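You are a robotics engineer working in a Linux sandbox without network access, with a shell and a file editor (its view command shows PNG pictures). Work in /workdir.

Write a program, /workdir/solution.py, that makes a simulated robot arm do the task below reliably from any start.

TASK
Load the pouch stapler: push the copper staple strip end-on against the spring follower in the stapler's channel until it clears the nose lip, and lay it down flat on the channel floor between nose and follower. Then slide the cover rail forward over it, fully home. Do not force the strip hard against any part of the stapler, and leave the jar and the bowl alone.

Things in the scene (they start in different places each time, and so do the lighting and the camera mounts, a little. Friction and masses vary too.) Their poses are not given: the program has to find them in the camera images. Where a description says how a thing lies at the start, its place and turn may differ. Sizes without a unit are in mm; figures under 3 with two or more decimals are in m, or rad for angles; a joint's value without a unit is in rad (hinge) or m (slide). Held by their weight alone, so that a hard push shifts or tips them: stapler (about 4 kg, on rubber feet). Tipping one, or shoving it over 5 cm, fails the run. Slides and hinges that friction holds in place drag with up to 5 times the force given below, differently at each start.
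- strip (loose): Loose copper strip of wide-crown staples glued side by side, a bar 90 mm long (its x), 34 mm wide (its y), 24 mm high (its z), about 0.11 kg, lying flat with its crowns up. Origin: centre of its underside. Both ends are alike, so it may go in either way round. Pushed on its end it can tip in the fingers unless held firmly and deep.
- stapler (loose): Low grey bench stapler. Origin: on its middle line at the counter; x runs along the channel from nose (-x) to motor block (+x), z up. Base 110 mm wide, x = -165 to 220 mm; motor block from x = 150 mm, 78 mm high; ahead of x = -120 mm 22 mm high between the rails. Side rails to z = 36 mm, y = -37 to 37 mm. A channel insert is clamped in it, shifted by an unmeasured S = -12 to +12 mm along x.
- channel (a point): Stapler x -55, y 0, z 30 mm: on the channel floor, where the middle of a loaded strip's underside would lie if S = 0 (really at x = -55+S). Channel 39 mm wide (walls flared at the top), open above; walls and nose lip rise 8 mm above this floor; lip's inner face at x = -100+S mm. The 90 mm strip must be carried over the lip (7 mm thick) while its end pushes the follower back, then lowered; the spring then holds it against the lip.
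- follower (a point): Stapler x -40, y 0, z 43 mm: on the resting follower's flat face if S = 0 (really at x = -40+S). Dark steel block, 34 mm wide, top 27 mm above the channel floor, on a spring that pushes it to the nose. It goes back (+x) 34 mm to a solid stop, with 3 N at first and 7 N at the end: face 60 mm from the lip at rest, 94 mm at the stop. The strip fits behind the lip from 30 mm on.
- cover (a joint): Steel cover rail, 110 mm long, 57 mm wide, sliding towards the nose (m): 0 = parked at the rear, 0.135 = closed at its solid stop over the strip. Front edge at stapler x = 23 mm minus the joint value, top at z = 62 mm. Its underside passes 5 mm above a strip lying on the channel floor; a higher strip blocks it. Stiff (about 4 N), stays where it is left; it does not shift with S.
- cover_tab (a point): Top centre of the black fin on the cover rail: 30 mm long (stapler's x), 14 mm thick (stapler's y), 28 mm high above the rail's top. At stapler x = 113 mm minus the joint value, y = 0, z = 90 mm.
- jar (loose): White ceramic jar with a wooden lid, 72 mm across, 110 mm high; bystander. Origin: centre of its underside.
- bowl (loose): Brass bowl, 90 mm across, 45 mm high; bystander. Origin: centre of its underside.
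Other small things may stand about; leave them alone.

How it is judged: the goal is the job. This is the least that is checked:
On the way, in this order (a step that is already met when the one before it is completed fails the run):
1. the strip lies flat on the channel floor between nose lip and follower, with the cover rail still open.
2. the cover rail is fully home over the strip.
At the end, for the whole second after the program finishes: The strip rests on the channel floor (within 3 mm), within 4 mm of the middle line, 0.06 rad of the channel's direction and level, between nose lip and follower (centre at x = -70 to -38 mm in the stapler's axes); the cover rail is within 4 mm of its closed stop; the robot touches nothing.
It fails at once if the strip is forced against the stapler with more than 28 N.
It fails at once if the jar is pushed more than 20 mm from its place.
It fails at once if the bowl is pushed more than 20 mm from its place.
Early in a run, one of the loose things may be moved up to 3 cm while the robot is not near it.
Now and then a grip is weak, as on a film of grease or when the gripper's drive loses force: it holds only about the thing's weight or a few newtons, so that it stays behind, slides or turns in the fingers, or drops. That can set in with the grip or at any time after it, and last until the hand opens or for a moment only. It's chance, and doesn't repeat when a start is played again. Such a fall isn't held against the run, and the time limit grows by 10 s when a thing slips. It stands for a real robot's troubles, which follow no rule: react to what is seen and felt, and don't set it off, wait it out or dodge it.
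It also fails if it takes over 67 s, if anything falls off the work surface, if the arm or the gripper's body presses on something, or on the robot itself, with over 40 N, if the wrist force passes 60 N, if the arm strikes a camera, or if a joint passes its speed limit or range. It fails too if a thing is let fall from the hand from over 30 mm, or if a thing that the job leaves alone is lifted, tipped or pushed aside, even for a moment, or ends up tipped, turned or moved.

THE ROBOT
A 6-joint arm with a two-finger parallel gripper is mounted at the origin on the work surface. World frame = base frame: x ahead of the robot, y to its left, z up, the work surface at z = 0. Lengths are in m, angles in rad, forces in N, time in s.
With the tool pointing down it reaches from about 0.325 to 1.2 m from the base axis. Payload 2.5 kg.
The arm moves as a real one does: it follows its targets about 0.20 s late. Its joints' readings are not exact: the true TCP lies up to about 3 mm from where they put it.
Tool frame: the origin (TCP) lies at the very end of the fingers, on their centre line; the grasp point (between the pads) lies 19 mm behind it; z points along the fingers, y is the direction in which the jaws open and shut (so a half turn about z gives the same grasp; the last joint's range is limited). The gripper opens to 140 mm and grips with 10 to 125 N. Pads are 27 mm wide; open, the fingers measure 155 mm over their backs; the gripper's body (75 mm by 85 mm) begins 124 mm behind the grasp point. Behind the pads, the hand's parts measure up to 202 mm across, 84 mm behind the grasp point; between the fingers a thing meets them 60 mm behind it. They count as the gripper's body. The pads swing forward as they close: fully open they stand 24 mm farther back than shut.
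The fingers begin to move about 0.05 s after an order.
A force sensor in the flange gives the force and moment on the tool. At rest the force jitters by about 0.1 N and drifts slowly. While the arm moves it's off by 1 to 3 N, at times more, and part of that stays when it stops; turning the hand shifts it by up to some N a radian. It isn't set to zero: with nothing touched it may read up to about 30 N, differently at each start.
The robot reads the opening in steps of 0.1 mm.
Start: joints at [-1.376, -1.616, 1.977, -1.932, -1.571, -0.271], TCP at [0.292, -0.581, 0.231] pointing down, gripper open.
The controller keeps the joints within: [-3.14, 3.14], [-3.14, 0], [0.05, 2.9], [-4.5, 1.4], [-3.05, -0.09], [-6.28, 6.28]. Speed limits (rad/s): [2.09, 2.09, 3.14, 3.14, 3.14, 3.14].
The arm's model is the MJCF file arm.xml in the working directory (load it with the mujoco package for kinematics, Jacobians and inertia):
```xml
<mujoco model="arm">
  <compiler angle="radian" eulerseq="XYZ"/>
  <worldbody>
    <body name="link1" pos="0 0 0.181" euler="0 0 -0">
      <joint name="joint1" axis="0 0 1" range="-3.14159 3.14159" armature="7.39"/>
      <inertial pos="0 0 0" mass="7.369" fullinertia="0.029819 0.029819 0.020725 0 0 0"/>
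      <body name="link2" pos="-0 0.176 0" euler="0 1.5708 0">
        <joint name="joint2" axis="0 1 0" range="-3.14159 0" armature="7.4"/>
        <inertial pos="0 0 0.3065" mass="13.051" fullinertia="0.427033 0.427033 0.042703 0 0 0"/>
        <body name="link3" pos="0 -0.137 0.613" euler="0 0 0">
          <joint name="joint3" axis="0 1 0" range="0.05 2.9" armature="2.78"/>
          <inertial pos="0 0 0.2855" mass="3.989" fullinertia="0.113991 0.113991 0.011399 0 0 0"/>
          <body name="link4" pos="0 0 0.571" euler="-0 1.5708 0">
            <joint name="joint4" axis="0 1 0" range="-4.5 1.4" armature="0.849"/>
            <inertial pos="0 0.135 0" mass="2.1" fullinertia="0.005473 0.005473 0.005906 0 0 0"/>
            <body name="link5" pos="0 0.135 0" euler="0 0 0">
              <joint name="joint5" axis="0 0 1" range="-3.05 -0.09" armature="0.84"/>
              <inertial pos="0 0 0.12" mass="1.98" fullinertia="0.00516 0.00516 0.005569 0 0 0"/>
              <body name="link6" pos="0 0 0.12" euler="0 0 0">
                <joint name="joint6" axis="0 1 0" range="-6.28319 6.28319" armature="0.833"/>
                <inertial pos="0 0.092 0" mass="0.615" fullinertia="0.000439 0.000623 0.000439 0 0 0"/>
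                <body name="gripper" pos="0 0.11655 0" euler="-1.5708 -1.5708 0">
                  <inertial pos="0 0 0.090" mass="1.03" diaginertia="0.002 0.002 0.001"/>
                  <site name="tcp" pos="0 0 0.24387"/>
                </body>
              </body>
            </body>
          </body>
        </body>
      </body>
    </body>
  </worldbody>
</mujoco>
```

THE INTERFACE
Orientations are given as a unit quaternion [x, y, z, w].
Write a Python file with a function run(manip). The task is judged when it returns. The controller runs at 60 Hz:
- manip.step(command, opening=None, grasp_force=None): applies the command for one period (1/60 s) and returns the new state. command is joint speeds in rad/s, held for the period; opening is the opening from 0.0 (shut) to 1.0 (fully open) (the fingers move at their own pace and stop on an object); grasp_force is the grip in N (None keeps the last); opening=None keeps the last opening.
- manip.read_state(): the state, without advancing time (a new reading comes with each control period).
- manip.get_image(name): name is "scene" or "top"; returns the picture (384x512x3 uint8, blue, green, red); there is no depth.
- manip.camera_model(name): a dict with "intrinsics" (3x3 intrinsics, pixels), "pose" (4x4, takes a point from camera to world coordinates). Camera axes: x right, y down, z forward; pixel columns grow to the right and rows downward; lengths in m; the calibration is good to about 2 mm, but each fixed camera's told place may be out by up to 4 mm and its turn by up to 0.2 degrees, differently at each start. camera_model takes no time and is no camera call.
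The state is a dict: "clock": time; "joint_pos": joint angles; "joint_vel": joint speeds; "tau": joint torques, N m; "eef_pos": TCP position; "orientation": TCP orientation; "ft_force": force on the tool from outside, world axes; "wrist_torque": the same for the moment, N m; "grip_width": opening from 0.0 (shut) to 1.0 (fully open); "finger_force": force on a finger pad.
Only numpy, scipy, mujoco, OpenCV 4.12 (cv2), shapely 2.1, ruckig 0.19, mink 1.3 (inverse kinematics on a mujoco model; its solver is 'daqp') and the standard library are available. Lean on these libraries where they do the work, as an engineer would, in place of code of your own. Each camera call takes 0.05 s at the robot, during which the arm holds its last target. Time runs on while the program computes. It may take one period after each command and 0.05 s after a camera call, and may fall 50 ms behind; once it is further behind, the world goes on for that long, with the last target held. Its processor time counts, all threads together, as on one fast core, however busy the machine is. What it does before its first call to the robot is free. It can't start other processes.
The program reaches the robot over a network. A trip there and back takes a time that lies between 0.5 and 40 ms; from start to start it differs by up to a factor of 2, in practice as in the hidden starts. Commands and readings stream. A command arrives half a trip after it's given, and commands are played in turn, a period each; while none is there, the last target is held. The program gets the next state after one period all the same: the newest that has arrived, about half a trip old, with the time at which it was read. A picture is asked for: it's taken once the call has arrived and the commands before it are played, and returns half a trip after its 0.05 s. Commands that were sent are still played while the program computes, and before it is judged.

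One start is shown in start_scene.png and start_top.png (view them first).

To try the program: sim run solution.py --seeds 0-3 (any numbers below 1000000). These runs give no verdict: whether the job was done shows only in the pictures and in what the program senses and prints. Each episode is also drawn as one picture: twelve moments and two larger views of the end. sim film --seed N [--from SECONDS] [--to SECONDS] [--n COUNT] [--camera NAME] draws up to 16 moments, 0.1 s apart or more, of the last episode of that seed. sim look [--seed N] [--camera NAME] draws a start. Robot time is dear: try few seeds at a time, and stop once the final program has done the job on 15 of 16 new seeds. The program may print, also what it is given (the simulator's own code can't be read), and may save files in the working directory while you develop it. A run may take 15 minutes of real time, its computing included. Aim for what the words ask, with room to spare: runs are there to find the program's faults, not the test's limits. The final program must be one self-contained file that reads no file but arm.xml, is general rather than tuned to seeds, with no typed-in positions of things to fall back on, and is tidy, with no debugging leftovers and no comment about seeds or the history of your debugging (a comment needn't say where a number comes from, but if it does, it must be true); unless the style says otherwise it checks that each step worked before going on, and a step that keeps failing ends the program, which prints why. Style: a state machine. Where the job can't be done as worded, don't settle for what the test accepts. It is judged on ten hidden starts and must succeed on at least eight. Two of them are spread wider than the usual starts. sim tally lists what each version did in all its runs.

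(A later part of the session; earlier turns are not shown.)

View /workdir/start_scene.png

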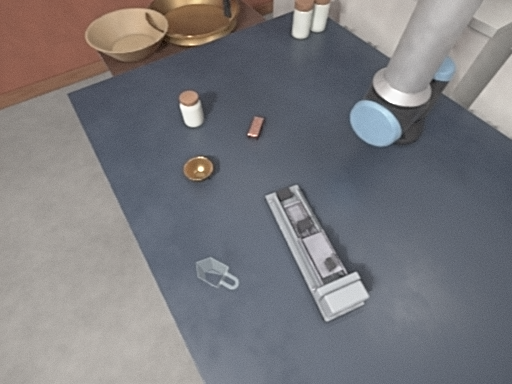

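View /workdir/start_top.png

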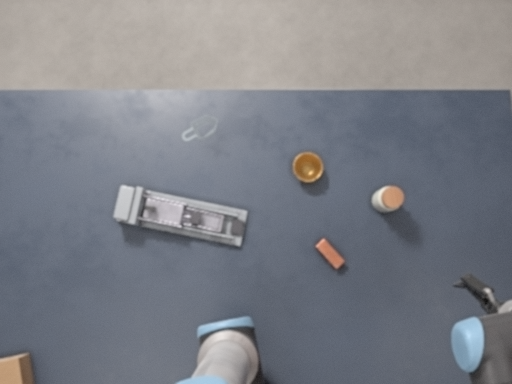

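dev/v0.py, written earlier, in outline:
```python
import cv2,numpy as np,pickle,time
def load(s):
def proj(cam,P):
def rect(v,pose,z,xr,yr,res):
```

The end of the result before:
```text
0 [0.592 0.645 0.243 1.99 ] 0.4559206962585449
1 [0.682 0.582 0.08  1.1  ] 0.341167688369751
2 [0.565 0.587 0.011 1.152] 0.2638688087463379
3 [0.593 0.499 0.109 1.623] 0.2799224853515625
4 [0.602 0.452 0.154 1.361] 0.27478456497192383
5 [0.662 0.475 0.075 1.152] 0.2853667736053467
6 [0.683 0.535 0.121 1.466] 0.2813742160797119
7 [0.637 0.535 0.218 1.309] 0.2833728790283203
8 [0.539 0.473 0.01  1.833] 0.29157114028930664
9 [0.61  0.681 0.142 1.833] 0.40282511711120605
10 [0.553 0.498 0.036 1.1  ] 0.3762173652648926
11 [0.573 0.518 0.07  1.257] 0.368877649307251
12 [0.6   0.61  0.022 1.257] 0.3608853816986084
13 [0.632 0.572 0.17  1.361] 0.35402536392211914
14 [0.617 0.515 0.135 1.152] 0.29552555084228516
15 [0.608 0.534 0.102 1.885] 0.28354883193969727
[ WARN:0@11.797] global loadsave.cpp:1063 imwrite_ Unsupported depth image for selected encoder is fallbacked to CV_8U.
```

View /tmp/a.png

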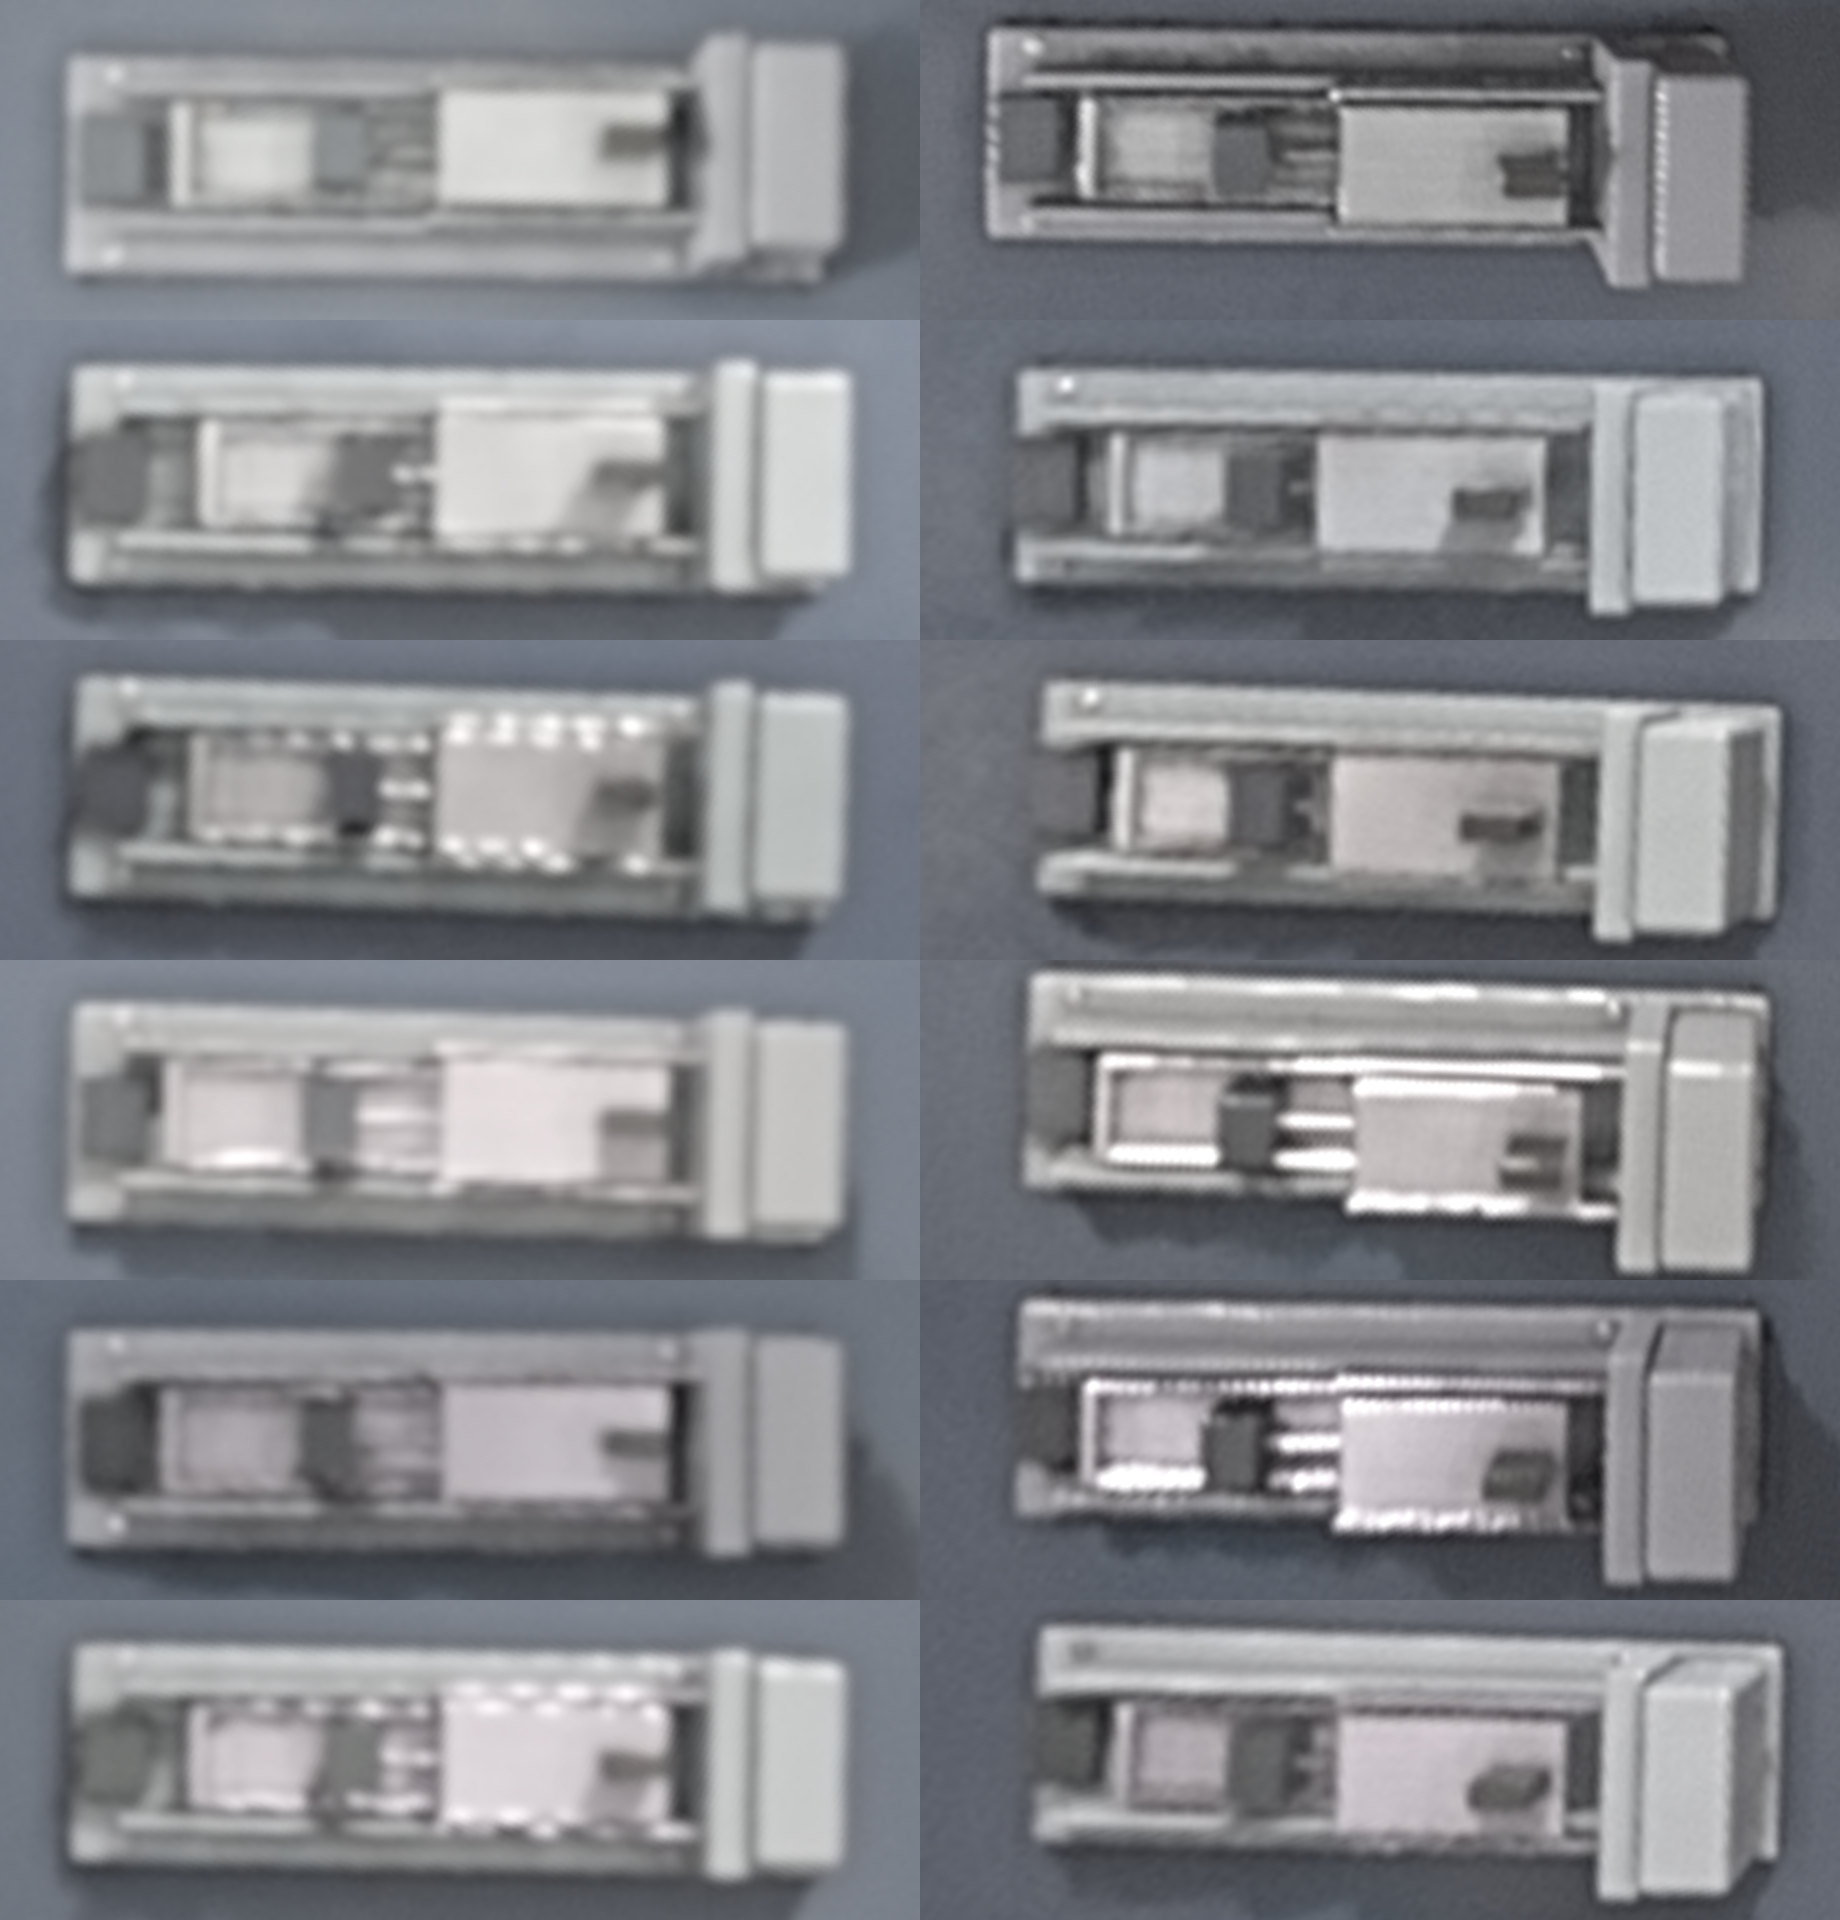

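```bash
cd /workdir/dev; cat > v1.py <<'E'
from v0 import *
rows=[]
for s in range(16):
    V=load(s); g=rect(V['top'],(0,0,0),.024,(.2,.85),(-.6,.3),.002)
    L=np.log(np.maximum(g,0)+8); m=((L[...,2]-L[...,0])>.2).astype(np.uint8)
    n,lab,st,ce=cv2.connectedComponentsWithStats(m)
    out=[]
    for i in range(1,n):
        if st[i,4]>150:
            c=np.median(L[lab==i],0); out.append((round(.2+ce[i,0]*.002,3),round(-.6+ce[i,1]*.002,3),st[i,4]*4,round(c[2]-c[1],2),round(c[1]-c[0],2)))
    print(s,[tuple(float(np.round(x,3)) for x in o) for o in out])
    o=max(out,key=lambda o:o[3]-o[4] if o[2]<4500 else -9)
    r=[]
    for nme in V:
        u=proj(V[nme][1],np.array([o[0],o[1],.012])).astype(int)
        r.append(cv2.resize(V[nme][0][u[1]-24:u[1]+24,u[0]-24:u[0]+24],None,fx=5,fy=5,interpolation=cv2.INTER_NEAREST))
    rows.append(np.hstack(r))
cv2.imwrite('/tmp/a.png',np.vstack([np.hstack(rows[i:i+4]) for i in range(0,16,4)]).astype(np.uint8))
E
python v1.py
```

View /tmp/a.png

```text
0 [(0.688, -0.401, 3928.0, 0.23999999463558197, 0.1899999976158142), (0.543, -0.313, 4136.0, 0.3100000023841858, 0.20000000298023224), (0.724, -0.225, 7776.0, 0.25999999046325684, 0.4099999964237213)]
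1 [(0.699, -0.4, 3908.0, 0.25999999046325684, 0.23000000417232513), (0.358, -0.32, 4180.0, 0.3700000047683716, 0.18000000715255737), (0.709, -0.179, 7864.0, 0.23999999463558197, 0.46000000834465027)]
2 [(0.616, -0.46, 3920.0, 0.27000001072883606, 0.23999999463558197), (0.402, -0.31, 4104.0, 0.36000001430511475, 0.18000000715255737), (0.723, -0.196, 8188.0, 0.3100000023841858, 0.4300000071525574)]
3 [(0.653, -0.428, 3780.0, 0.23000000417232513, 0.20999999344348907), (0.415, -0.21, 3948.0, 0.3400000035762787, 0.18000000715255737), (0.729, -0.164, 7600.0, 0.2199999988079071, 0.4399999976158142)]
4 [(0.604, -0.411, 3584.0, 0.20999999344348907, 0.1899999976158142), (0.465, -0.365, 4272.0, 0.3199999928474426, 0.20000000298023224), (0.708, -0.154, 7940.0, 0.27000001072883606, 0.47999998927116394)]
5 [(0.653, -0.378, 3876.0, 0.25, 0.20999999344348907), (0.528, -0.193, 4176.0, 0.3400000035762787, 0.20999999344348907), (0.697, -0.182, 7788.0, 0.27000001072883606, 0.47999998927116394)]
6 [(0.505, -0.374, 4360.0, 0.3199999928474426, 0.20000000298023224), (0.623, -0.361, 3932.0, 0.23999999463558197, 0.23000000417232513), (0.763, -0.206, 7252.0, 0.23999999463558197, 0.41999998688697815)]
7 [(0.634, -0.429, 3620.0, 0.23999999463558197, 0.18000000715255737), (0.353, -0.304, 3840.0, 0.3199999928474426, 0.1599999964237213), (0.67, -0.234, 7800.0, 0.27000001072883606, 0.49000000953674316)]
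8 [(0.659, -0.469, 3768.0, 0.23999999463558197, 0.20000000298023224), (0.553, -0.359, 4356.0, 0.38999998569488525, 0.20000000298023224), (0.691, -0.203, 7600.0, 0.23999999463558197, 0.47999998927116394)]
9 [(0.662, -0.432, 3848.0, 0.23000000417232513, 0.20999999344348907), (0.697, -0.192, 7920.0, 0.25999999046325684, 0.4699999988079071), (0.442, -0.14, 4184.0, 0.33000001311302185, 0.1899999976158142)]
10 [(0.664, -0.439, 3968.0, 0.23999999463558197, 0.23000000417232513), (0.536, -0.376, 4724.0, 0.3400000035762787, 0.20000000298023224), (0.676, -0.201, 7888.0, 0.25999999046325684, 0.47999998927116394)]
11 [(0.683, -0.416, 3876.0, 0.25, 0.20000000298023224), (0.735, -0.219, 8036.0, 0.28999999165534973, 0.4300000071525574), (0.407, -0.134, 4108.0, 0.33000001311302185, 0.18000000715255737)]
12 [(0.596, -0.385, 3688.0, 0.25, 0.20000000298023224), (0.514, -0.195, 4212.0, 0.3700000047683716, 0.20000000298023224), (0.715, -0.178, 7828.0, 0.30000001192092896, 0.4300000071525574)]
13 [(0.601, -0.421, 3588.0, 0.23000000417232513, 0.17000000178813934), (0.411, -0.251, 4064.0, 0.36000001430511475, 0.17000000178813934), (0.675, -0.182, 7940.0, 0.23999999463558197, 0.4000000059604645)]
14 [(0.615, -0.414, 3700.0, 0.2199999988079071, 0.17000000178813934), (0.753, -0.247, 8184.0, 0.2199999988079071, 0.3700000047683716), (0.435, -0.177, 4044.0, 0.33000001311302185, 0.18000000715255737)]
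15 [(0.608, -0.399, 3620.0, 0.23000000417232513, 0.18000000715255737), (0.691, -0.179, 8196.0, 0.25999999046325684, 0.41999998688697815), (0.468, -0.137, 4160.0, 0.36000001430511475, 0.1899999976158142)]
```

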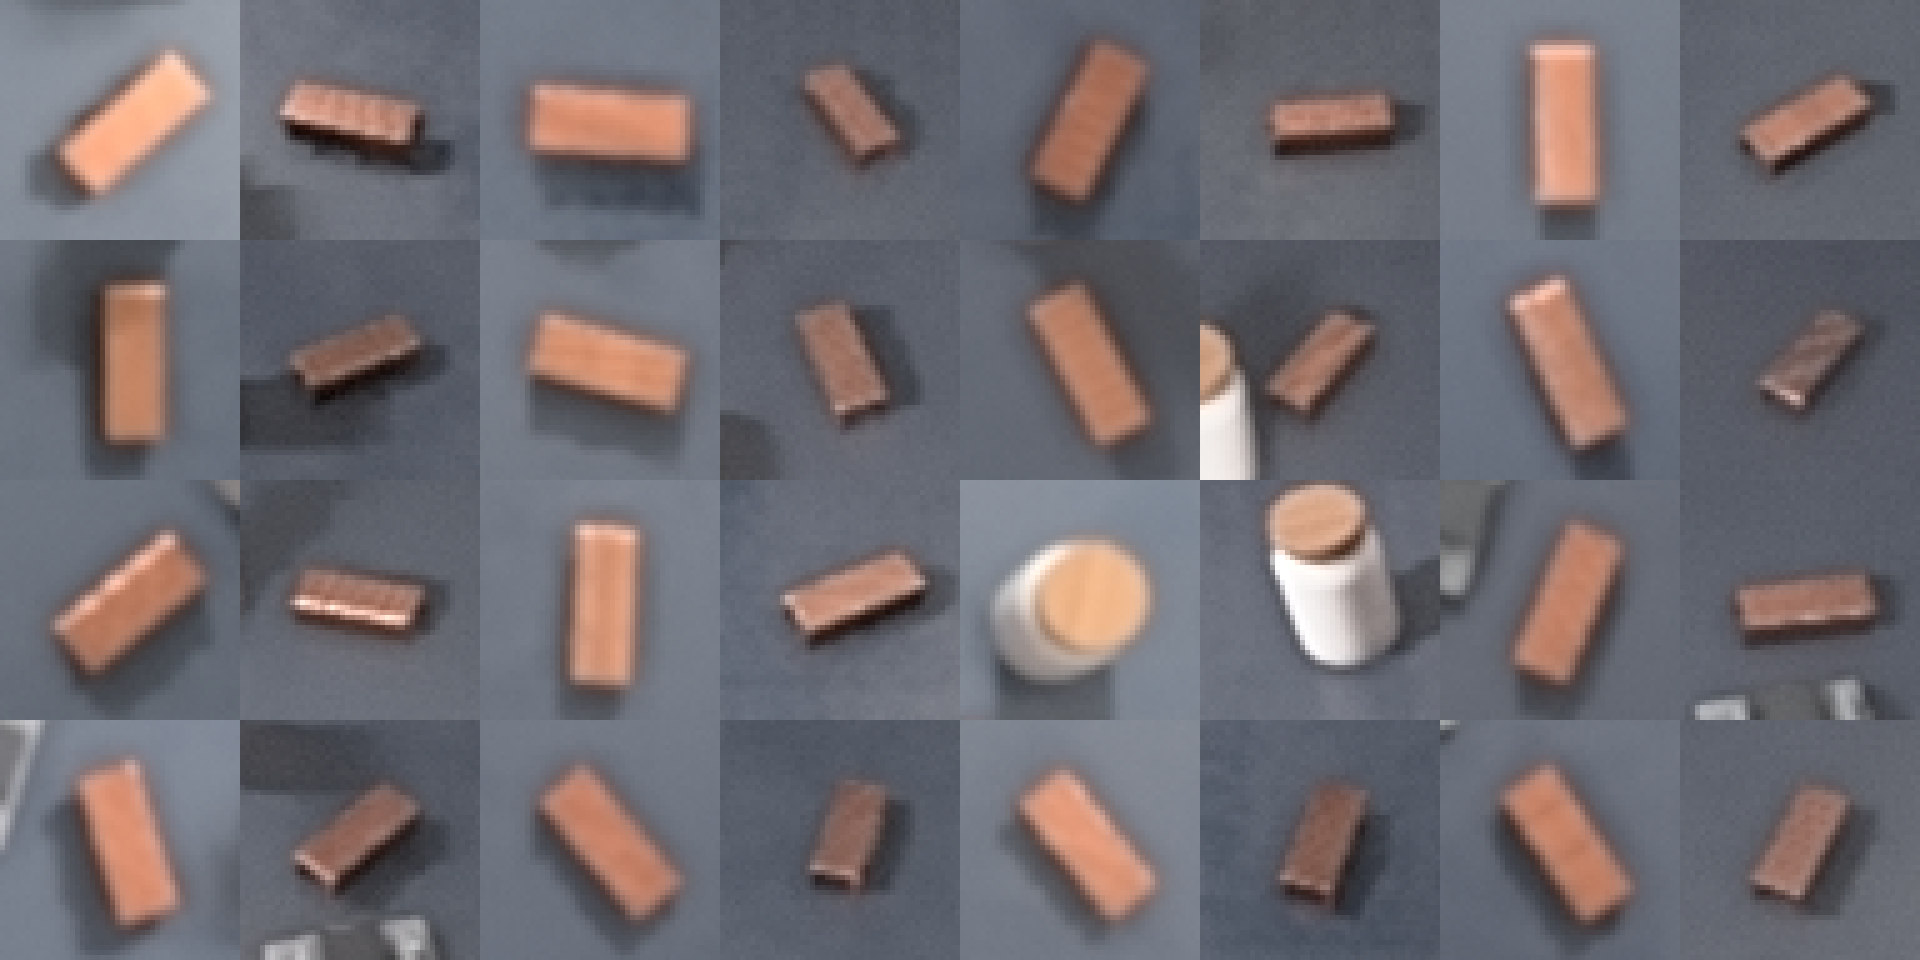

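```bash
cd /workdir/dev; cat > head.py <<'E'
"""Load a staple strip into the pouch stapler and slide the cover rail home.

The program is a state machine (class Job).  The cameras give the rough places of
things, touching the follower ties those to the arm's own readings, and every move
near a thing is watched with the wrist force sensor.  Units: m, rad, N, s.
"""
from collections import deque
from dataclasses import dataclass, replace

import cv2
import mujoco
import numpy as np
import shapely
from ruckig import InputParameter, Ruckig, Trajectory
from scipy.optimize import least_squares
from scipy.spatial.transform import Rotation
from scipy.special import expit

MM = 1e-3
UP = np.array([0.0, 0.0, 1.0])

# The things.  Stapler figures are in its own axes, for an unshifted channel insert.
STRIP_L, STRIP_W, STRIP_H = 90 * MM, 34 * MM, 24 * MM
FLOOR_Z, LIP_Z, LIP_X = 30 * MM, 38 * MM, -100 * MM
FOLLOWER_X, FOLLOWER_Z, FOLLOWER_L, FOLLOWER_W = -40 * MM, 57 * MM, 26 * MM, 34 * MM
FOLLOWER_TRAVEL = 34 * MM
TAB_X, TAB_Z, TAB_W, COVER_Z, COVER_TRAVEL = 113 * MM, 90 * MM, 14 * MM, 62 * MM, 135 * MM
NOSE_X, TAIL_X, BASE_W = -165 * MM, 220 * MM, 110 * MM
JAR_R, JAR_H, BOWL_R, BOWL_H = 36 * MM, 110 * MM, 45 * MM, 45 * MM


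class StepFailed(Exception):
    """A step's own check says that it did not work."""


def heading(yaw):
    """Rotation matrix of a turn about the vertical."""
    c, s = np.cos(yaw), np.sin(yaw)
    return np.array([[c, -s, 0.0], [s, c, 0.0], [0.0, 0.0, 1.0]])


def wrap(angle, period=2 * np.pi):
    return (angle + period / 2) % period - period / 2


@dataclass
class Stapler:
    x: float
    y: float
    yaw: float
    shift: float = 0.0

    @property
    def axes(self):
        return heading(self.yaw)

    def world(self, local):
        return np.asarray(local) @ self.axes.T + [self.x, self.y, 0.0]

    def local(self, world):
        return (np.asarray(world) - [self.x, self.y, 0.0]) @ self.axes

    def outline(self):
        w = BASE_W / 2
        corners = [(NOSE_X, -w, 0), (TAIL_X, -w, 0), (TAIL_X, w, 0), (NOSE_X, w, 0)]
        return shapely.Polygon(self.world(corners)[:, :2])


@dataclass
class Strip:
    """The strip's middle, heading, and slope (positive: its +x end is lower)."""
    centre: np.ndarray
    yaw: float
    pitch: float = 0.0

    @property
    def axes(self):
        return Rotation.from_euler("ZY", [self.yaw, self.pitch]).as_matrix()

    def corners(self):
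        """The top face's four corners, then the underside's."""
        signs = [(x, y, z) for z in (1, -1) for x, y in ((1, 1), (-1, 1), (-1, -1), (1, -1))]
        return self.centre + (np.array(signs) * [STRIP_L, STRIP_W, STRIP_H] / 2) @ self.axes.T


E
cat > vision.py <<'E'
# ---------------------------------------------------------------- vision

WORK_AREA = (0.15, 1.0, -0.65, 0.70)    # the part of the counter that is searched: x, x, y, y


class Camera:
    def __init__(self, manip, name):
        self.manip, self.name = manip, name
        model = manip.camera_model(name)
        self.k = np.array(model["intrinsics"], float)
        pose = np.array(model["pose"], float)
        self.rotation, self.place = pose[:3, :3], pose[:3, 3]
        self.grey = self.warmth = None

    def grab(self):
        image = self.manip.get_image(self.name).astype(np.float32)
        self.grey = (image[..., 1] + image[..., 2]) / 2
        self.warmth = image[..., 2] - image[..., 0]    # high on copper, brass and wood

    def project(self, points):
        p = (points - self.place) @ self.rotation @ self.k.T
        return p[..., :2] / p[..., 2:]

    def at_height(self, point, z):
        """The point at height z on the sight line through `point`."""
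        ray = point - self.place
        return self.place + ray * (z - self.place[2]) / ray[2]

    def sample(self, channel, points):
        """A channel's values at a two-dimensional array of world points."""
        uv = self.project(points).astype(np.float32)
        return cv2.remap(channel, uv, None, cv2.INTER_LINEAR, borderMode=cv2.BORDER_REPLICATE)

    def plan_view(self, channel, z, cell):
        """The work area at height z as seen from above (columns: x, rows: y), and its points."""
        x, y = np.meshgrid(np.arange(*WORK_AREA[:2], cell), np.arange(*WORK_AREA[2:], cell))
        points = np.dstack([x, y, np.full_like(x, z)])
        return self.sample(channel, points), points


# The stapler's light and dark patches in mm: from x, to x, half width, brightness.
STAPLER_PATCHES = [(-165, 220, 55, 0.6), (-165, -130, 22, 0.0), (-120, 150, 30, 0.3),
                   (-105, -40, 20, 0.8), (-40, -14, 20, 0.0), (23, 133, 28, 1.0),
                   (98, 128, 8, 0.0), (133, 150, 30, 0.0), (150, 220, 55, 1.0)]

# Its clear edges in mm: start, end, direction from light to dark, number of pieces.
STAPLER_EDGES = [((-155, 55, 12), (135, 55, 12), (0, 1), 12),
                 ((-155, -55, 12), (135, -55, 12), (0, -1), 12),
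                 ((-165, 28, 12), (-165, 50, 12), (-1, 0), 1),
                 ((-165, -28, 12), (-165, -50, 12), (-1, 0), 1),
                 ((23, -21, 62), (23, 21, 62), (-1, 0), 3),
                 ((133, 12, 62), (133, 24, 62), (1, 0), 1),
                 ((133, -12, 62), (133, -24, 62), (1, 0), 1)]


def match_stapler(cam):
    """Rough pose: the best match of the stapler's patches over all places and headings."""
    cell, half, middle = 6, 37, 27

    def detail(image):
        return image - cv2.GaussianBlur(image, (0, 0), 24 / cell)

    view, points = cam.plan_view(cv2.GaussianBlur(cam.grey, (0, 0), 0.8), 45 * MM, cell * MM)
    view = detail(np.log(view + 10))
    flat = np.zeros((8 * half, 8 * half), np.float32)
    x, y = np.meshgrid(*[(np.arange(8 * half) - 4 * half + 0.5) * cell / 4] * 2)
    for x0, x1, width, light in STAPLER_PATCHES:
        flat[(x + middle > x0) & (x + middle < x1) & (abs(y) < width)] = light
    flat = detail(cv2.resize(flat, (2 * half + 1,) * 2, interpolation=cv2.INTER_AREA))
    matches = []
    for degrees in range(0, 360, 4):
        turned = cv2.warpAffine(flat, cv2.getRotationMatrix2D((half, half), -degrees, 1), flat.shape)
        _, score, _, (col, row) = cv2.minMaxLoc(cv2.matchTemplate(view, turned, cv2.TM_CCORR_NORMED))
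        matches.append((score, np.radians(degrees), row + half, col + half))
    _, yaw, row, col = max(matches)
    origin = points[row, col] - heading(yaw)[:, 0] * middle * MM
    return Stapler(origin[0], origin[1], yaw)


def edge_pieces():
    """Points along each piece of the stapler's edges, and each piece's normal."""
    points, normals = [], []
    for start, end, normal, count in STAPLER_EDGES:
        points += list(np.linspace(start, end, 6 * count).reshape(count, 6, 3) * MM)
        normals += [(*normal, 0.0)] * count
    return np.array(points), np.array(normals)


def fit_stapler(cam, stapler):
    """Refine a pose on the stapler's edges.  Also gives the share of the edges that agree."""
    points, normals = edge_pieces()
    middles = points.mean(axis=1)
    jacobian = np.column_stack([normals[:, :2], np.cross(middles, normals)[:, 2]])
    for reach in (12 * MM, 7 * MM, 5 * MM, 4 * MM):
        across = np.linspace(-reach, reach, 41)
        grid = points[:, :, None] + normals[:, None, None] * across[:, None]

        def profiles(offset):
            at = stapler.world(grid + offset * normals[:, None, None]).reshape(-1, len(across), 3)
            return cam.sample(cam.grey, at).reshape(grid.shape[:3]).mean(axis=1)

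        fall = profiles(-2 * MM) - profiles(2 * MM)
        peak = np.maximum(fall - 0.7 * fall.max(axis=1, keepdims=True), 0)
        offsets = peak @ across / (peak.sum(axis=1) + 1e-9)
        clear = fall.max(axis=1) > 6
        if clear.sum() < 8:
            return stapler, 0.0
        step = least_squares(lambda p: (jacobian @ p - offsets)[clear] / MM, np.zeros(3),
                             loss="soft_l1", f_scale=0.5).x
        x, y, _ = stapler.world([step[0], step[1], 0.0])
        stapler = replace(stapler, x=x, y=y, yaw=stapler.yaw + step[2])
    return stapler, np.mean(clear & (abs(jacobian @ step - offsets) < 1.5 * MM))


def centre_band(cam, stapler, xs, z, half_width):
    """Mean brightness across the stapler's middle line at each of xs."""
    x, y = np.meshgrid(xs, np.linspace(-half_width, half_width, 9))
    return cam.sample(cam.grey, stapler.world(np.dstack([x, y, np.full_like(x, z)]))).mean(axis=0)


def insert_shift(cam, stapler):
    """The channel insert's shift, from the light lip and the dark follower."""
    shifts = np.arange(-14, 14.1, 0.5) * MM

    def light(x, z):
        return centre_band(cam, stapler, x + shifts, z, 13 * MM)

    lip, back, d = LIP_X - 7 * MM, FOLLOWER_X + FOLLOWER_L, 2.5 * MM
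    score = (light(lip + d, LIP_Z) - light(lip - d, LIP_Z)
             + light(FOLLOWER_X - d, FOLLOWER_Z) - light(FOLLOWER_X + d, FOLLOWER_Z)
             + light(back + d, FOLLOWER_Z) - light(back - d, FOLLOWER_Z))
    return shifts[np.argmax(score)]


def find_stapler(cam):
    stapler, agreement = fit_stapler(cam, match_stapler(cam))
    if agreement < 0.55:
        raise StepFailed("the stapler is not to be seen")
    return replace(stapler, shift=insert_shift(cam, stapler))


def warm_blobs(cam):
    """Copper, brass and wood patches as (middle, length, width, heading), at strip height."""
    cell = 2.5 * MM
    view, points = cam.plan_view(cam.warmth, STRIP_H, cell)
    count, labels, stats, _ = cv2.connectedComponentsWithStats((view > 35).astype(np.uint8))
    blobs = []
    for label in range(1, count):
        if 900 * MM**2 < stats[label, cv2.CC_STAT_AREA] * cell**2 < 14000 * MM**2:
            patch = points[labels == label]
            spread, axes = np.linalg.eigh(np.cov(patch[:, :2].T))
            width, length = np.sqrt(12 * spread)
            blobs.append((patch.mean(axis=0), length, width, np.arctan2(axes[1, 1], axes[0, 1])))
    return blobs


def find_loose_things(cam):
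    """A first guess of the strip (or None), and round bystanders as (outline, height)."""
    strips, bystanders = [], []
    for middle, length, width, yaw in warm_blobs(cam):
        if length > 1.6 * width and 65 * MM < length < 115 * MM:
            strips.append((abs(length - STRIP_L) + abs(width - STRIP_W),
                           Strip(middle - UP * STRIP_H / 2, yaw)))
        elif width > 40 * MM:
            radius, height = (BOWL_R, BOWL_H) if width > 74 * MM else (JAR_R, JAR_H)
            bystanders.append((shapely.Point(cam.at_height(middle, height)[:2]).buffer(radius), height))
    return min(strips, key=lambda s: s[0])[1] if strips else None, bystanders


def coverage(polygon, pixels):
    """How far each pixel is covered by a convex polygon, with the picture's blur."""
    hull = polygon[cv2.convexHull(polygon.astype(np.float32), returnPoints=False)[:, 0]]
    sides = np.roll(hull, -1, axis=0) - hull
    inward = sides[:, ::-1] * [-1, 1] / np.linalg.norm(sides, axis=1, keepdims=True)
    return expit((pixels @ inward.T - (hull * inward).sum(axis=1)).min(axis=1) / 0.6)


def fit_strip(cams, guess, free=False):
    """Fit the strip's box to the warm pixels; `free` also fits its height and slope.

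    Also gives the share of the contrast around the strip that the fit leaves unexplained.
    """
    patches = []
    for cam in cams:
        mask = np.zeros(cam.warmth.shape, np.uint8)
        cv2.fillConvexPoly(mask, cv2.convexHull(cam.project(guess.corners()).round().astype(np.int32)), 1)
        rows, cols = np.nonzero(cv2.dilate(mask, np.ones((9, 9), np.uint8)))
        if len(rows) < 100:
            return guess, 1.0
        values = cam.warmth[rows, cols]
        patches.append((cam, np.column_stack([cols, rows]), (values - values.mean()) / values.std()))

    def posed(p):
        dz, dpitch = p[3:] if free else (0.0, 0.0)
        return Strip(guess.centre + np.array([p[0], p[1], dz]) * MM,
                     guess.yaw + p[2] / 50, guess.pitch + dpitch / 50)

    def residuals(p):
        corners, parts = posed(p).corners(), []
        for cam, pixels, values in patches:
            uv = cam.project(corners)
            top = coverage(uv[:4], pixels)
            shades = np.column_stack([np.ones(len(pixels)), top, coverage(uv, pixels) - top])
            weights = np.linalg.solve(shades.T @ shades + 1e-3 * np.eye(3), shades.T @ values)
            parts.append(shades @ [weights[0], *np.maximum(weights[1:], 0)] - values)
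        return np.concatenate(parts)

    fit = least_squares(residuals, np.zeros(5 if free else 3), xtol=1e-3, ftol=1e-4, max_nfev=15)
    return posed(fit.x), np.mean(fit.fun**2)


E
cat > tv.py <<'E'
exec(open('head.py').read()+open('vision.py').read())
import pickle,time
cv2.setNumThreads(1)
class M:
    def __init__(s,f): s.d=pickle.load(open(f,'rb')); s.i=0
    def camera_model(s,n): return s.d[n+'_cam']
    def get_image(s,n): return s.d[n][s.i]
if __name__=='__main__':
  o=[]
  for s in range(16):
    m=M(f'../data/s{s}.pkl'); top=Camera(m,'top'); sc=Camera(m,'scene'); top.grab(); sc.grab()
    t=time.process_time(); st=find_stapler(top); t1=time.process_time()
    g,by=find_loose_things(top); t2=time.process_time(); a,ea=fit_strip([top],g); t3=time.process_time(); b,eb=fit_strip([sc],a)
    s2,ag2=fit_stapler(sc,st); _,ag=fit_stapler(top,st)
    sc.place+=a.centre-b.centre
    c,ec=fit_strip([top,sc],a,True);t4=time.process_time()
    print(s,'st %.4f %.4f %.2f S%.1f ag %.2f|sc d %.1f %.1f %.2f ag %.2f'%(st.x,st.y,np.degrees(st.yaw),st.shift*1e3,ag,(s2.x-st.x)*1e3,(s2.y-st.y)*1e3,np.degrees(s2.yaw-st.yaw),ag2),
      '| strip d',np.round((b.centre-a.centre)[:2]*1e3,1),'%.1f e %.2f %.2f free z %.1f p %.1f'%(np.degrees(b.yaw-a.yaw),ea,eb,c.centre[2]*1e3,np.degrees(c.pitch)),[(round(h*1e3),round(p.distance(shapely.MultiPoint(a.corners()[:,:2]).convex_hull)*1e3)) for p,h in by+[(st.outline(),0)]],np.round(np.diff([t,t1,t2,t3,t4]),2), np.round([[b[1]*1e3,b[2]*1e3] for b in warm_blobs(top)]).ravel())
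    x,y=np.meshgrid(np.arange(-.19,.24,.001),np.arange(-.07,.07,.001))
    im=cv2.cvtColor(top.sample(top.grey,st.world(np.dstack([x,y,0*x+.04]))).astype(np.uint8),cv2.COLOR_GRAY2BGR)
    def mark(P):
        p=st.local(top.at_height(st.world(P),.04)); im[int(round((p[1]+.07)*1e3)),int(round((p[0]+.19)*1e3))]=(0,0,255)
    for P in edge_pieces()[0].reshape(-1,3): mark(P)
    for yy in np.arange(-.017,.018,.003):
        for xx,z in((-.107,.038),(-.04,.057),(-.014,.057)): mark([xx+st.shift,yy,z])
    o.append(im)
  cv2.imwrite('/tmp/a.png',cv2.resize(np.vstack([np.hstack(o[i:i+2]) for i in range(0,16,2)]),None,fx=1.8,fy=1.8))
E
OMP_NUM_THREADS=1 python tv.py
```

View /tmp/a.png

```text
0 st 0.6481 0.2411 114.81 S-4.5 ag 0.81|sc d 5.9 -7.5 -0.17 ag 0.94 | strip d [ 5.7 -3.7] -1.4 e 0.05 0.03 free z 12.0 p -0.6 [(110, 60), (45, 133), (0, 366)] [0.14 0.6  0.03 0.17] [64. 60. 95. 40. 86. 82.]
1 st 0.5819 0.0735 63.75 S12.5 ag 0.84|sc d -8.9 -4.6 -0.01 ag 0.94 | strip d [-9.7 -3.1] -0.0 e 0.05 0.04 free z 13.0 p -3.6 [(110, 275), (45, 297), (0, 239)] [0.16 0.32 0.03 0.21] [64. 59. 93. 39. 86. 83.]
2 st 0.5896 0.0052 68.07 S6.5 ag 0.90|sc d -6.6 2.6 -0.09 ag 0.94 | strip d [-3.3  8.2] -0.8 e 0.04 0.04 free z 11.8 p 0.6 [(110, 155), (45, 251), (0, 181)] [0.09 1.13 0.03 0.16] [62. 59. 88. 36. 88. 83.]
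3 st 0.5010 0.1064 94.74 S-8.0 ag 0.94|sc d 1.6 4.1 0.31 ag 0.71 | strip d [-1.3  4.1] -0.2 e 0.05 0.03 free z 12.0 p 2.9 [(110, 218), (45, 223), (0, 129)] [0.1  0.08 0.01 0.09] [62. 58. 94. 37. 86. 81.]
4 st 0.4520 0.1507 78.41 S-9.5 ag 0.94|sc d 2.1 -1.8 0.77 ag 0.71 | strip d [ 2.9 -2.4] 1.2 e 0.04 0.04 free z 12.0 p -0.7 [(110, 49), (45, 234), (0, 329)] [0.16 0.18 0.02 0.08] [58. 57. 92. 37. 88. 81.]
5 st 0.4754 0.0728 67.17 S4.0 ag 0.90|sc d 1.2 -0.0 0.60 ag 0.81 | strip d [1.9 2.9] 0.3 e 0.05 0.05 free z 12.2 p -1.7 [(110, 121), (45, 94), (0, 78)] [0.09 0.05 0.02 0.12] [62. 59. 90. 40. 86. 81.]
6 st 0.5357 0.1135 83.60 S14.0 ag 0.84|sc d 4.8 2.3 0.32 ag 0.77 | strip d [3.8 4.4] 0.8 e 0.04 0.04 free z 12.5 p 2.9 [(110, 32), (45, 216), (0, 285)] [0.09 0.02 0.02 0.14] [91. 38. 61. 59. 82. 77.]
7 st 0.5340 0.2108 75.36 S-0.5 ag 0.90|sc d 0.4 2.0 -0.11 ag 0.71 | strip d [-3.1  3.4] 0.8 e 0.05 0.05 free z 11.5 p -2.7 [(110, 207), (45, 230), (0, 338)] [0.09 0.36 0.03 0.22] [61. 57. 92. 35. 85. 82.]
8 st 0.4731 0.0102 105.78 S10.5 ag 0.90|sc d 5.8 -0.2 -0.50 ag 0.58 | strip d [2.3 0.4] -1.5 e 0.07 0.06 free z 11.9 p -3.2 [(110, 42), (45, 144), (0, 166)] [0.14 0.02 0.01 0.12] [61. 57. 90. 40. 84. 80.]
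9 st 0.6851 0.1386 105.31 S11.5 ag 0.84|sc d -6.0 1.0 0.03 ag 0.94 | strip d [-7.7  2.7] 0.6 e 0.05 0.03 free z 12.0 p 0.5 [(110, 261), (45, 166), (0, 208)] [0.15 0.03 0.02 0.14] [62. 59. 88. 81. 94. 39.]
10 st 0.4979 0.0329 64.62 S-3.5 ag 0.94|sc d 4.0 -1.1 -0.09 ag 0.84 | strip d [ 3.  -1.5] -2.1 e 0.05 0.05 free z 12.6 p 4.6 [(110, 45), (45, 131), (0, 219)] [0.08 0.02 0.02 0.09] [65. 59. 94. 42. 87. 82.]
11 st 0.5158 0.0678 70.90 S-0.5 ag 0.97|sc d 2.0 1.6 0.16 ag 0.94 | strip d [2.4 3.6] -0.3 e 0.05 0.03 free z 12.0 p 1.3 [(110, 284), (45, 243), (0, 43)] [0.18 1.1  0.03 0.16] [62. 59. 86. 82. 90. 37.]
12 st 0.6104 0.0212 72.69 S-3.0 ag 0.97|sc d 0.9 -2.4 0.03 ag 0.90 | strip d [ 2.6 -0.2] 0.0 e 0.05 0.03 free z 12.1 p 0.7 [(110, 128), (45, 106), (0, 32)] [0.17 0.03 0.03 0.15] [61. 57. 87. 82. 91. 40.]
13 st 0.5721 0.1659 77.36 S-5.0 ag 0.94|sc d -3.9 -1.5 -0.06 ag 0.84 | strip d [-4.6  2.2] 0.4 e 0.05 0.05 free z 18.6 p 8.6 [(110, 175), (45, 178), (0, 233)] [0.1  0.1  0.02 0.17] [60. 55. 90. 38. 87. 83.]
14 st 0.5142 0.1334 65.63 S1.5 ag 1.00|sc d 1.8 -3.7 -0.47 ag 0.81 | strip d [1.5 1.9] 0.1 e 0.05 0.05 free z 11.7 p -0.9 [(110, 220), (45, 235), (0, 104)] [0.08 0.02 0.01 0.08] [60. 58. 88. 85. 89. 40.]
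15 st 0.5382 0.0999 110.00 S6.5 ag 0.90|sc d 4.2 0.2 0.34 ag 0.74 | strip d [3.7 3.1] -0.3 e 0.05 0.04 free z 12.1 p 1.1 [(110, 219), (45, 135), (0, 51)] [0.09 0.02 0.01 0.08] [59. 56. 87. 84. 90. 38.]
```

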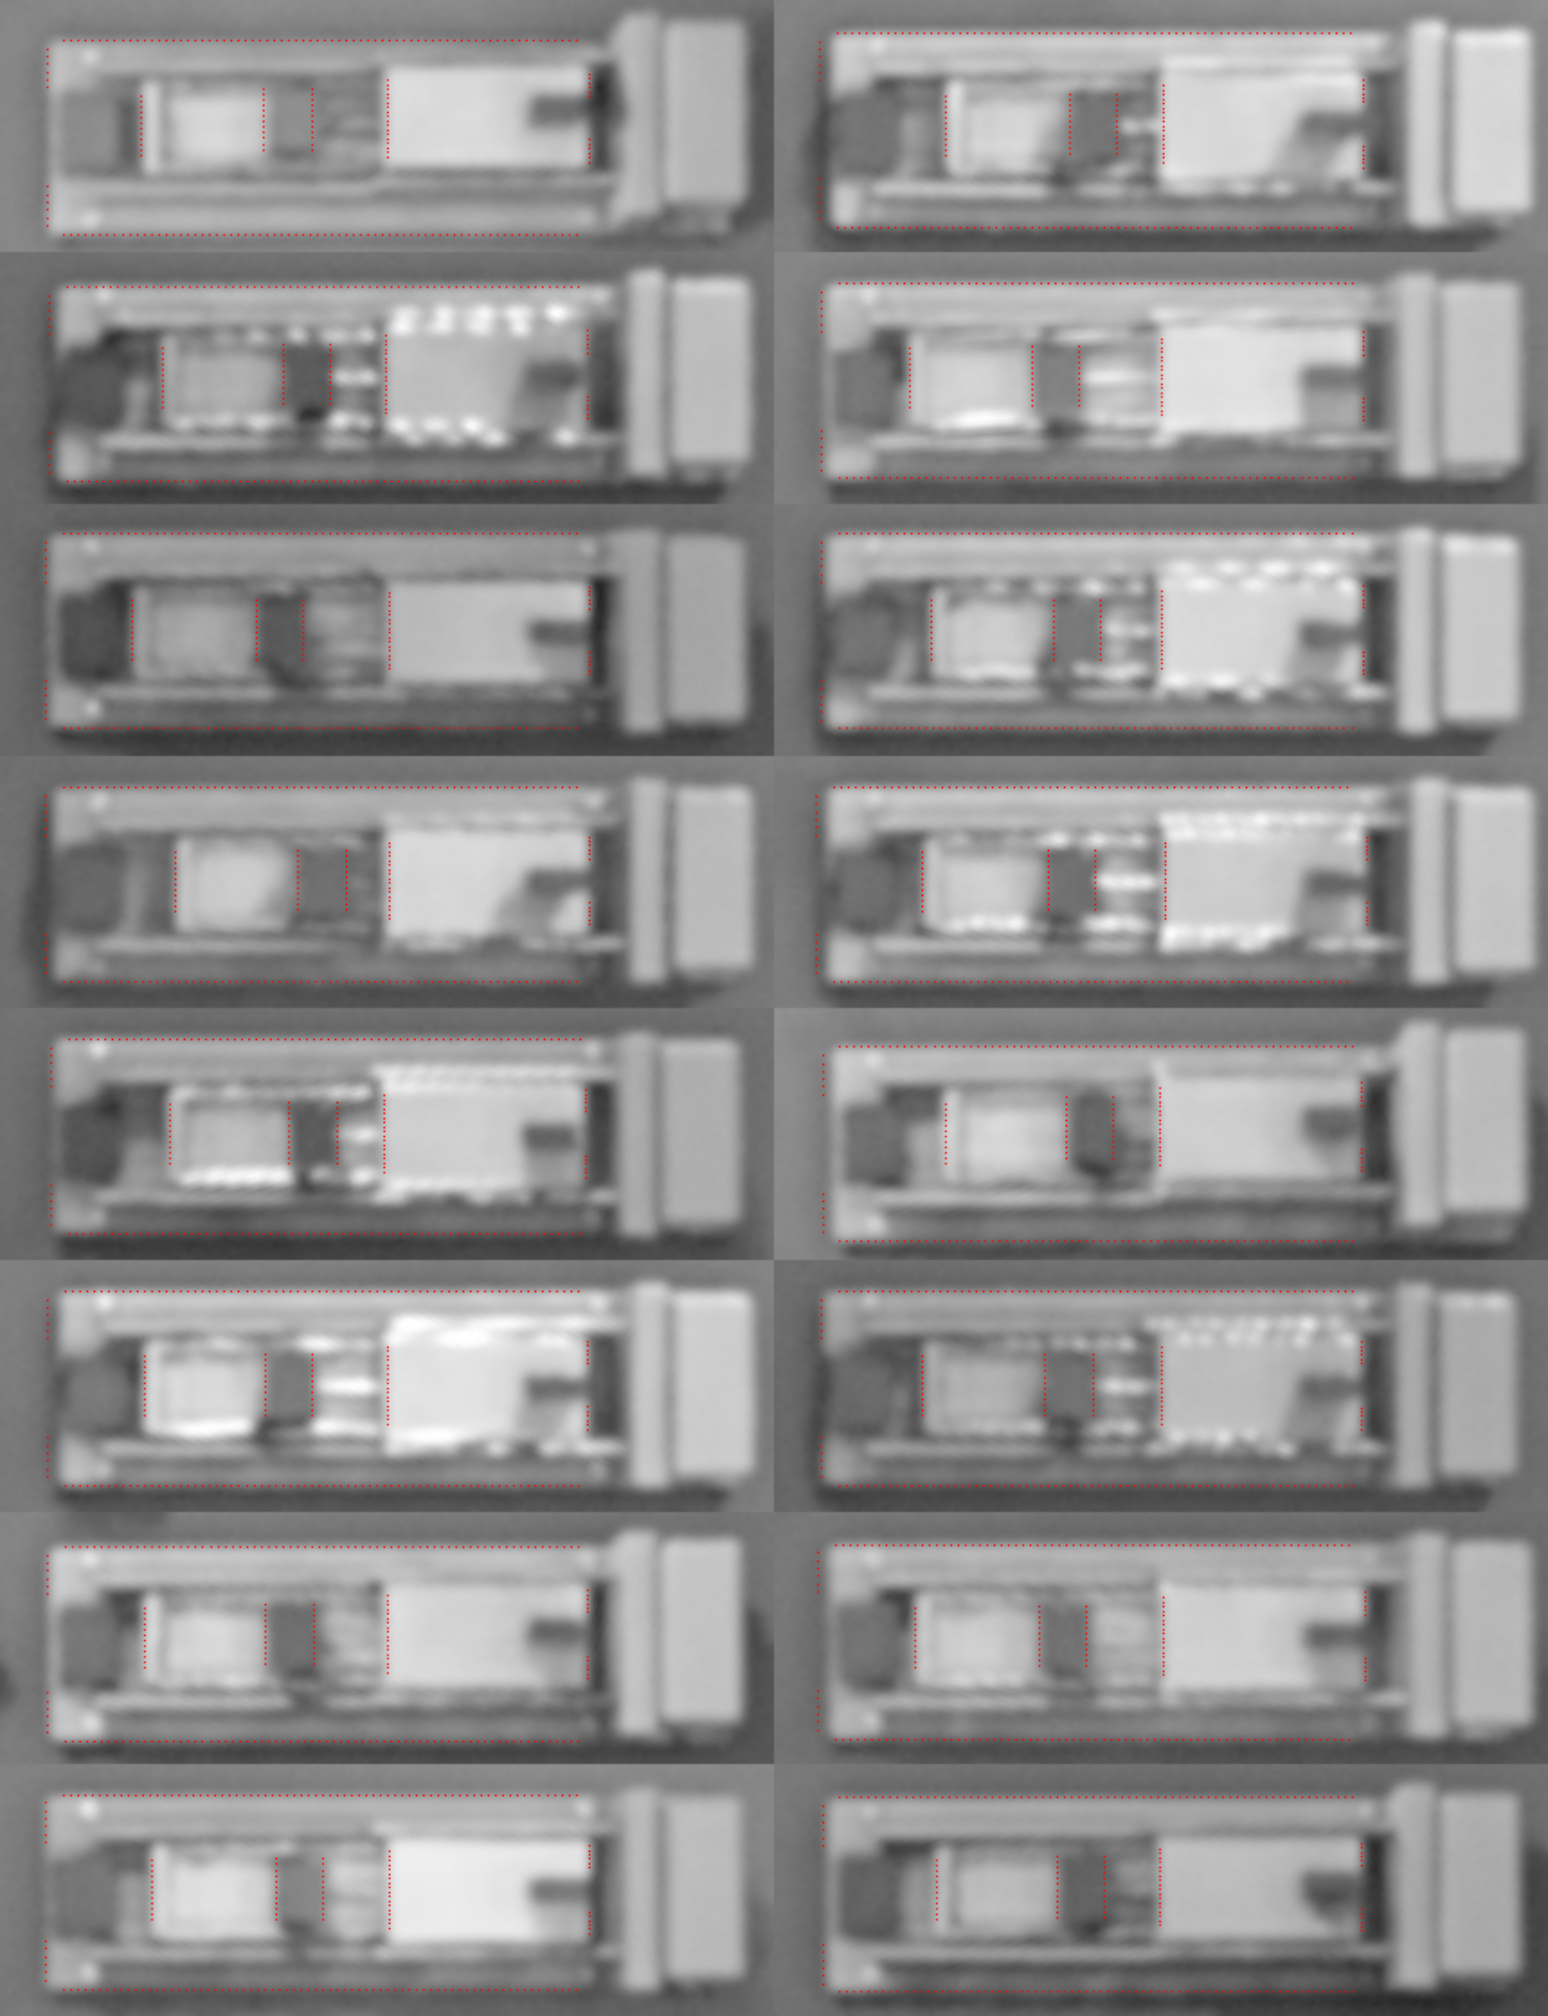

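```bash
cd /workdir/dev; cat > exp1_body.py <<'E'
import pickle
def run(manip):
    m=mujoco.MjModel.from_xml_path('arm.xml'); d=mujoco.MjData(m)
    top=Camera(manip,'top'); top.grab(); st=find_stapler(top)
    S={'s':manip.read_state()}; S['q']=S['s']['joint_pos'].copy(); log=[]
    def fk(q):
        d.qpos[:]=q; mujoco.mj_kinematics(m,d); mujoco.mj_comPos(m,d); return d.site_xpos[0].copy(), d.site_xmat[0].reshape(3,3).copy()
    def tick(p,tag,op=None,gf=None):
        q=S['q'].copy(); J=np.zeros((6,6))
        for _ in range(2):
            x,R=fk(q); mujoco.mj_jacSite(m,d,J[:3],J[3:],0)
            q+=np.linalg.solve(J,np.r_[p[:3]-x,Rotation.from_matrix(heading(p[3])@np.diag([1,-1,-1])@R.T).as_rotvec()])
        s=manip.step((q-S['q'])*60,None if op is None else op/140,gf); S['q']=q; S['s']=s; S['p']=np.array(p)
        log.append((tag,np.array(p),q,s)); return s
    x,R=fk(S['q']); S['p']=np.r_[x,np.arctan2(R[1,0],R[0,0])]
    def move(p,T,tag,**k):
        a=S['p'].copy()
        for u in np.linspace(0,1,int(T*60)+1)[1:]: tick(a+(p-a)*u**3*(10-15*u+6*u*u),tag,**k)
    def wait(T,tag,**k):
        for _ in range(int(T*60)): tick(S['p'],tag,**k)
    yaw=S['p'][3]+wrap(st.yaw-S['p'][3],np.pi)
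    def P(x,y,z): return np.r_[st.world([x*MM+st.shift,y*MM,z*MM]),yaw]
    move(P(-27,0,130),1.6,'travel',op=0,gf=20); move(P(-27,0,66),.6,'down'); wait(.8,'w')
    f0=S['s']['ft_force'].copy()
    while S['s']['ft_force'][2]-f0[2]<3 and S['p'][2]>.045: tick(S['p']-[0,0,.008/60,0],'touch')
    wait(.8,'hold')
    move(P(-27,0,70),.4,'up'); wait(.8,'open',op=64,gf=10); move(P(-27,0,46),.6,'down2'); wait(.7,'w')
    f0=S['s']['ft_force'].copy(); w=64
    while w>28: w-=20/60; tick(S['p'],'pinch',op=w)
    wait(.5,'hold2'); wait(.5,'open2',op=64)
    move(P(-27,0,100),.5,'up')
    wait(.6,'close',op=0); move(P(-70,0,100),.4,'m');move(P(-70,0,46),.5,'m'); wait(.6,'w')
    f0=S['s']['ft_force'].copy(); ax=st.axes[:,0]
    while (S['s']['ft_force']-f0)@ax>-11 and st.local(S['p'][:3])[0]<st.shift-.008: tick(S['p']+np.r_[ax*.015/60,0],'push')
    wait(.5,'hold3'); move(P(-70,0,46),1,'back'); wait(.5,'w')
    pickle.dump((log,(st.x,st.y,st.yaw,st.shift)),open('dev/exp1.pkl','wb'))
E
cat head.py vision.py exp1_body.py > ../exp1.py; cd ..; sim run exp1.py --seeds 1; python -c "import matplotlib; print(matplotlib.__version__)"
```

```text
seed 1: ran (19.37 s, 0.09 s of it while the program computed)
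  peaks (forces smoothed over 0.04 s; joint_speed as a share of its limit): {'wrist_N': 29.85, 'joint_speed': 0.92}
seed 1 drawn, picture: /workdir/pics/film_17_1.png
1 run
Traceback (most recent call last):
  File "<string>", line 1, in <module>
    import matplotlib; print(matplotlib.__version__)
    ^^^^^^^^^^^^^^^^^
ModuleNotFoundError: No module named 'matplotlib'
```

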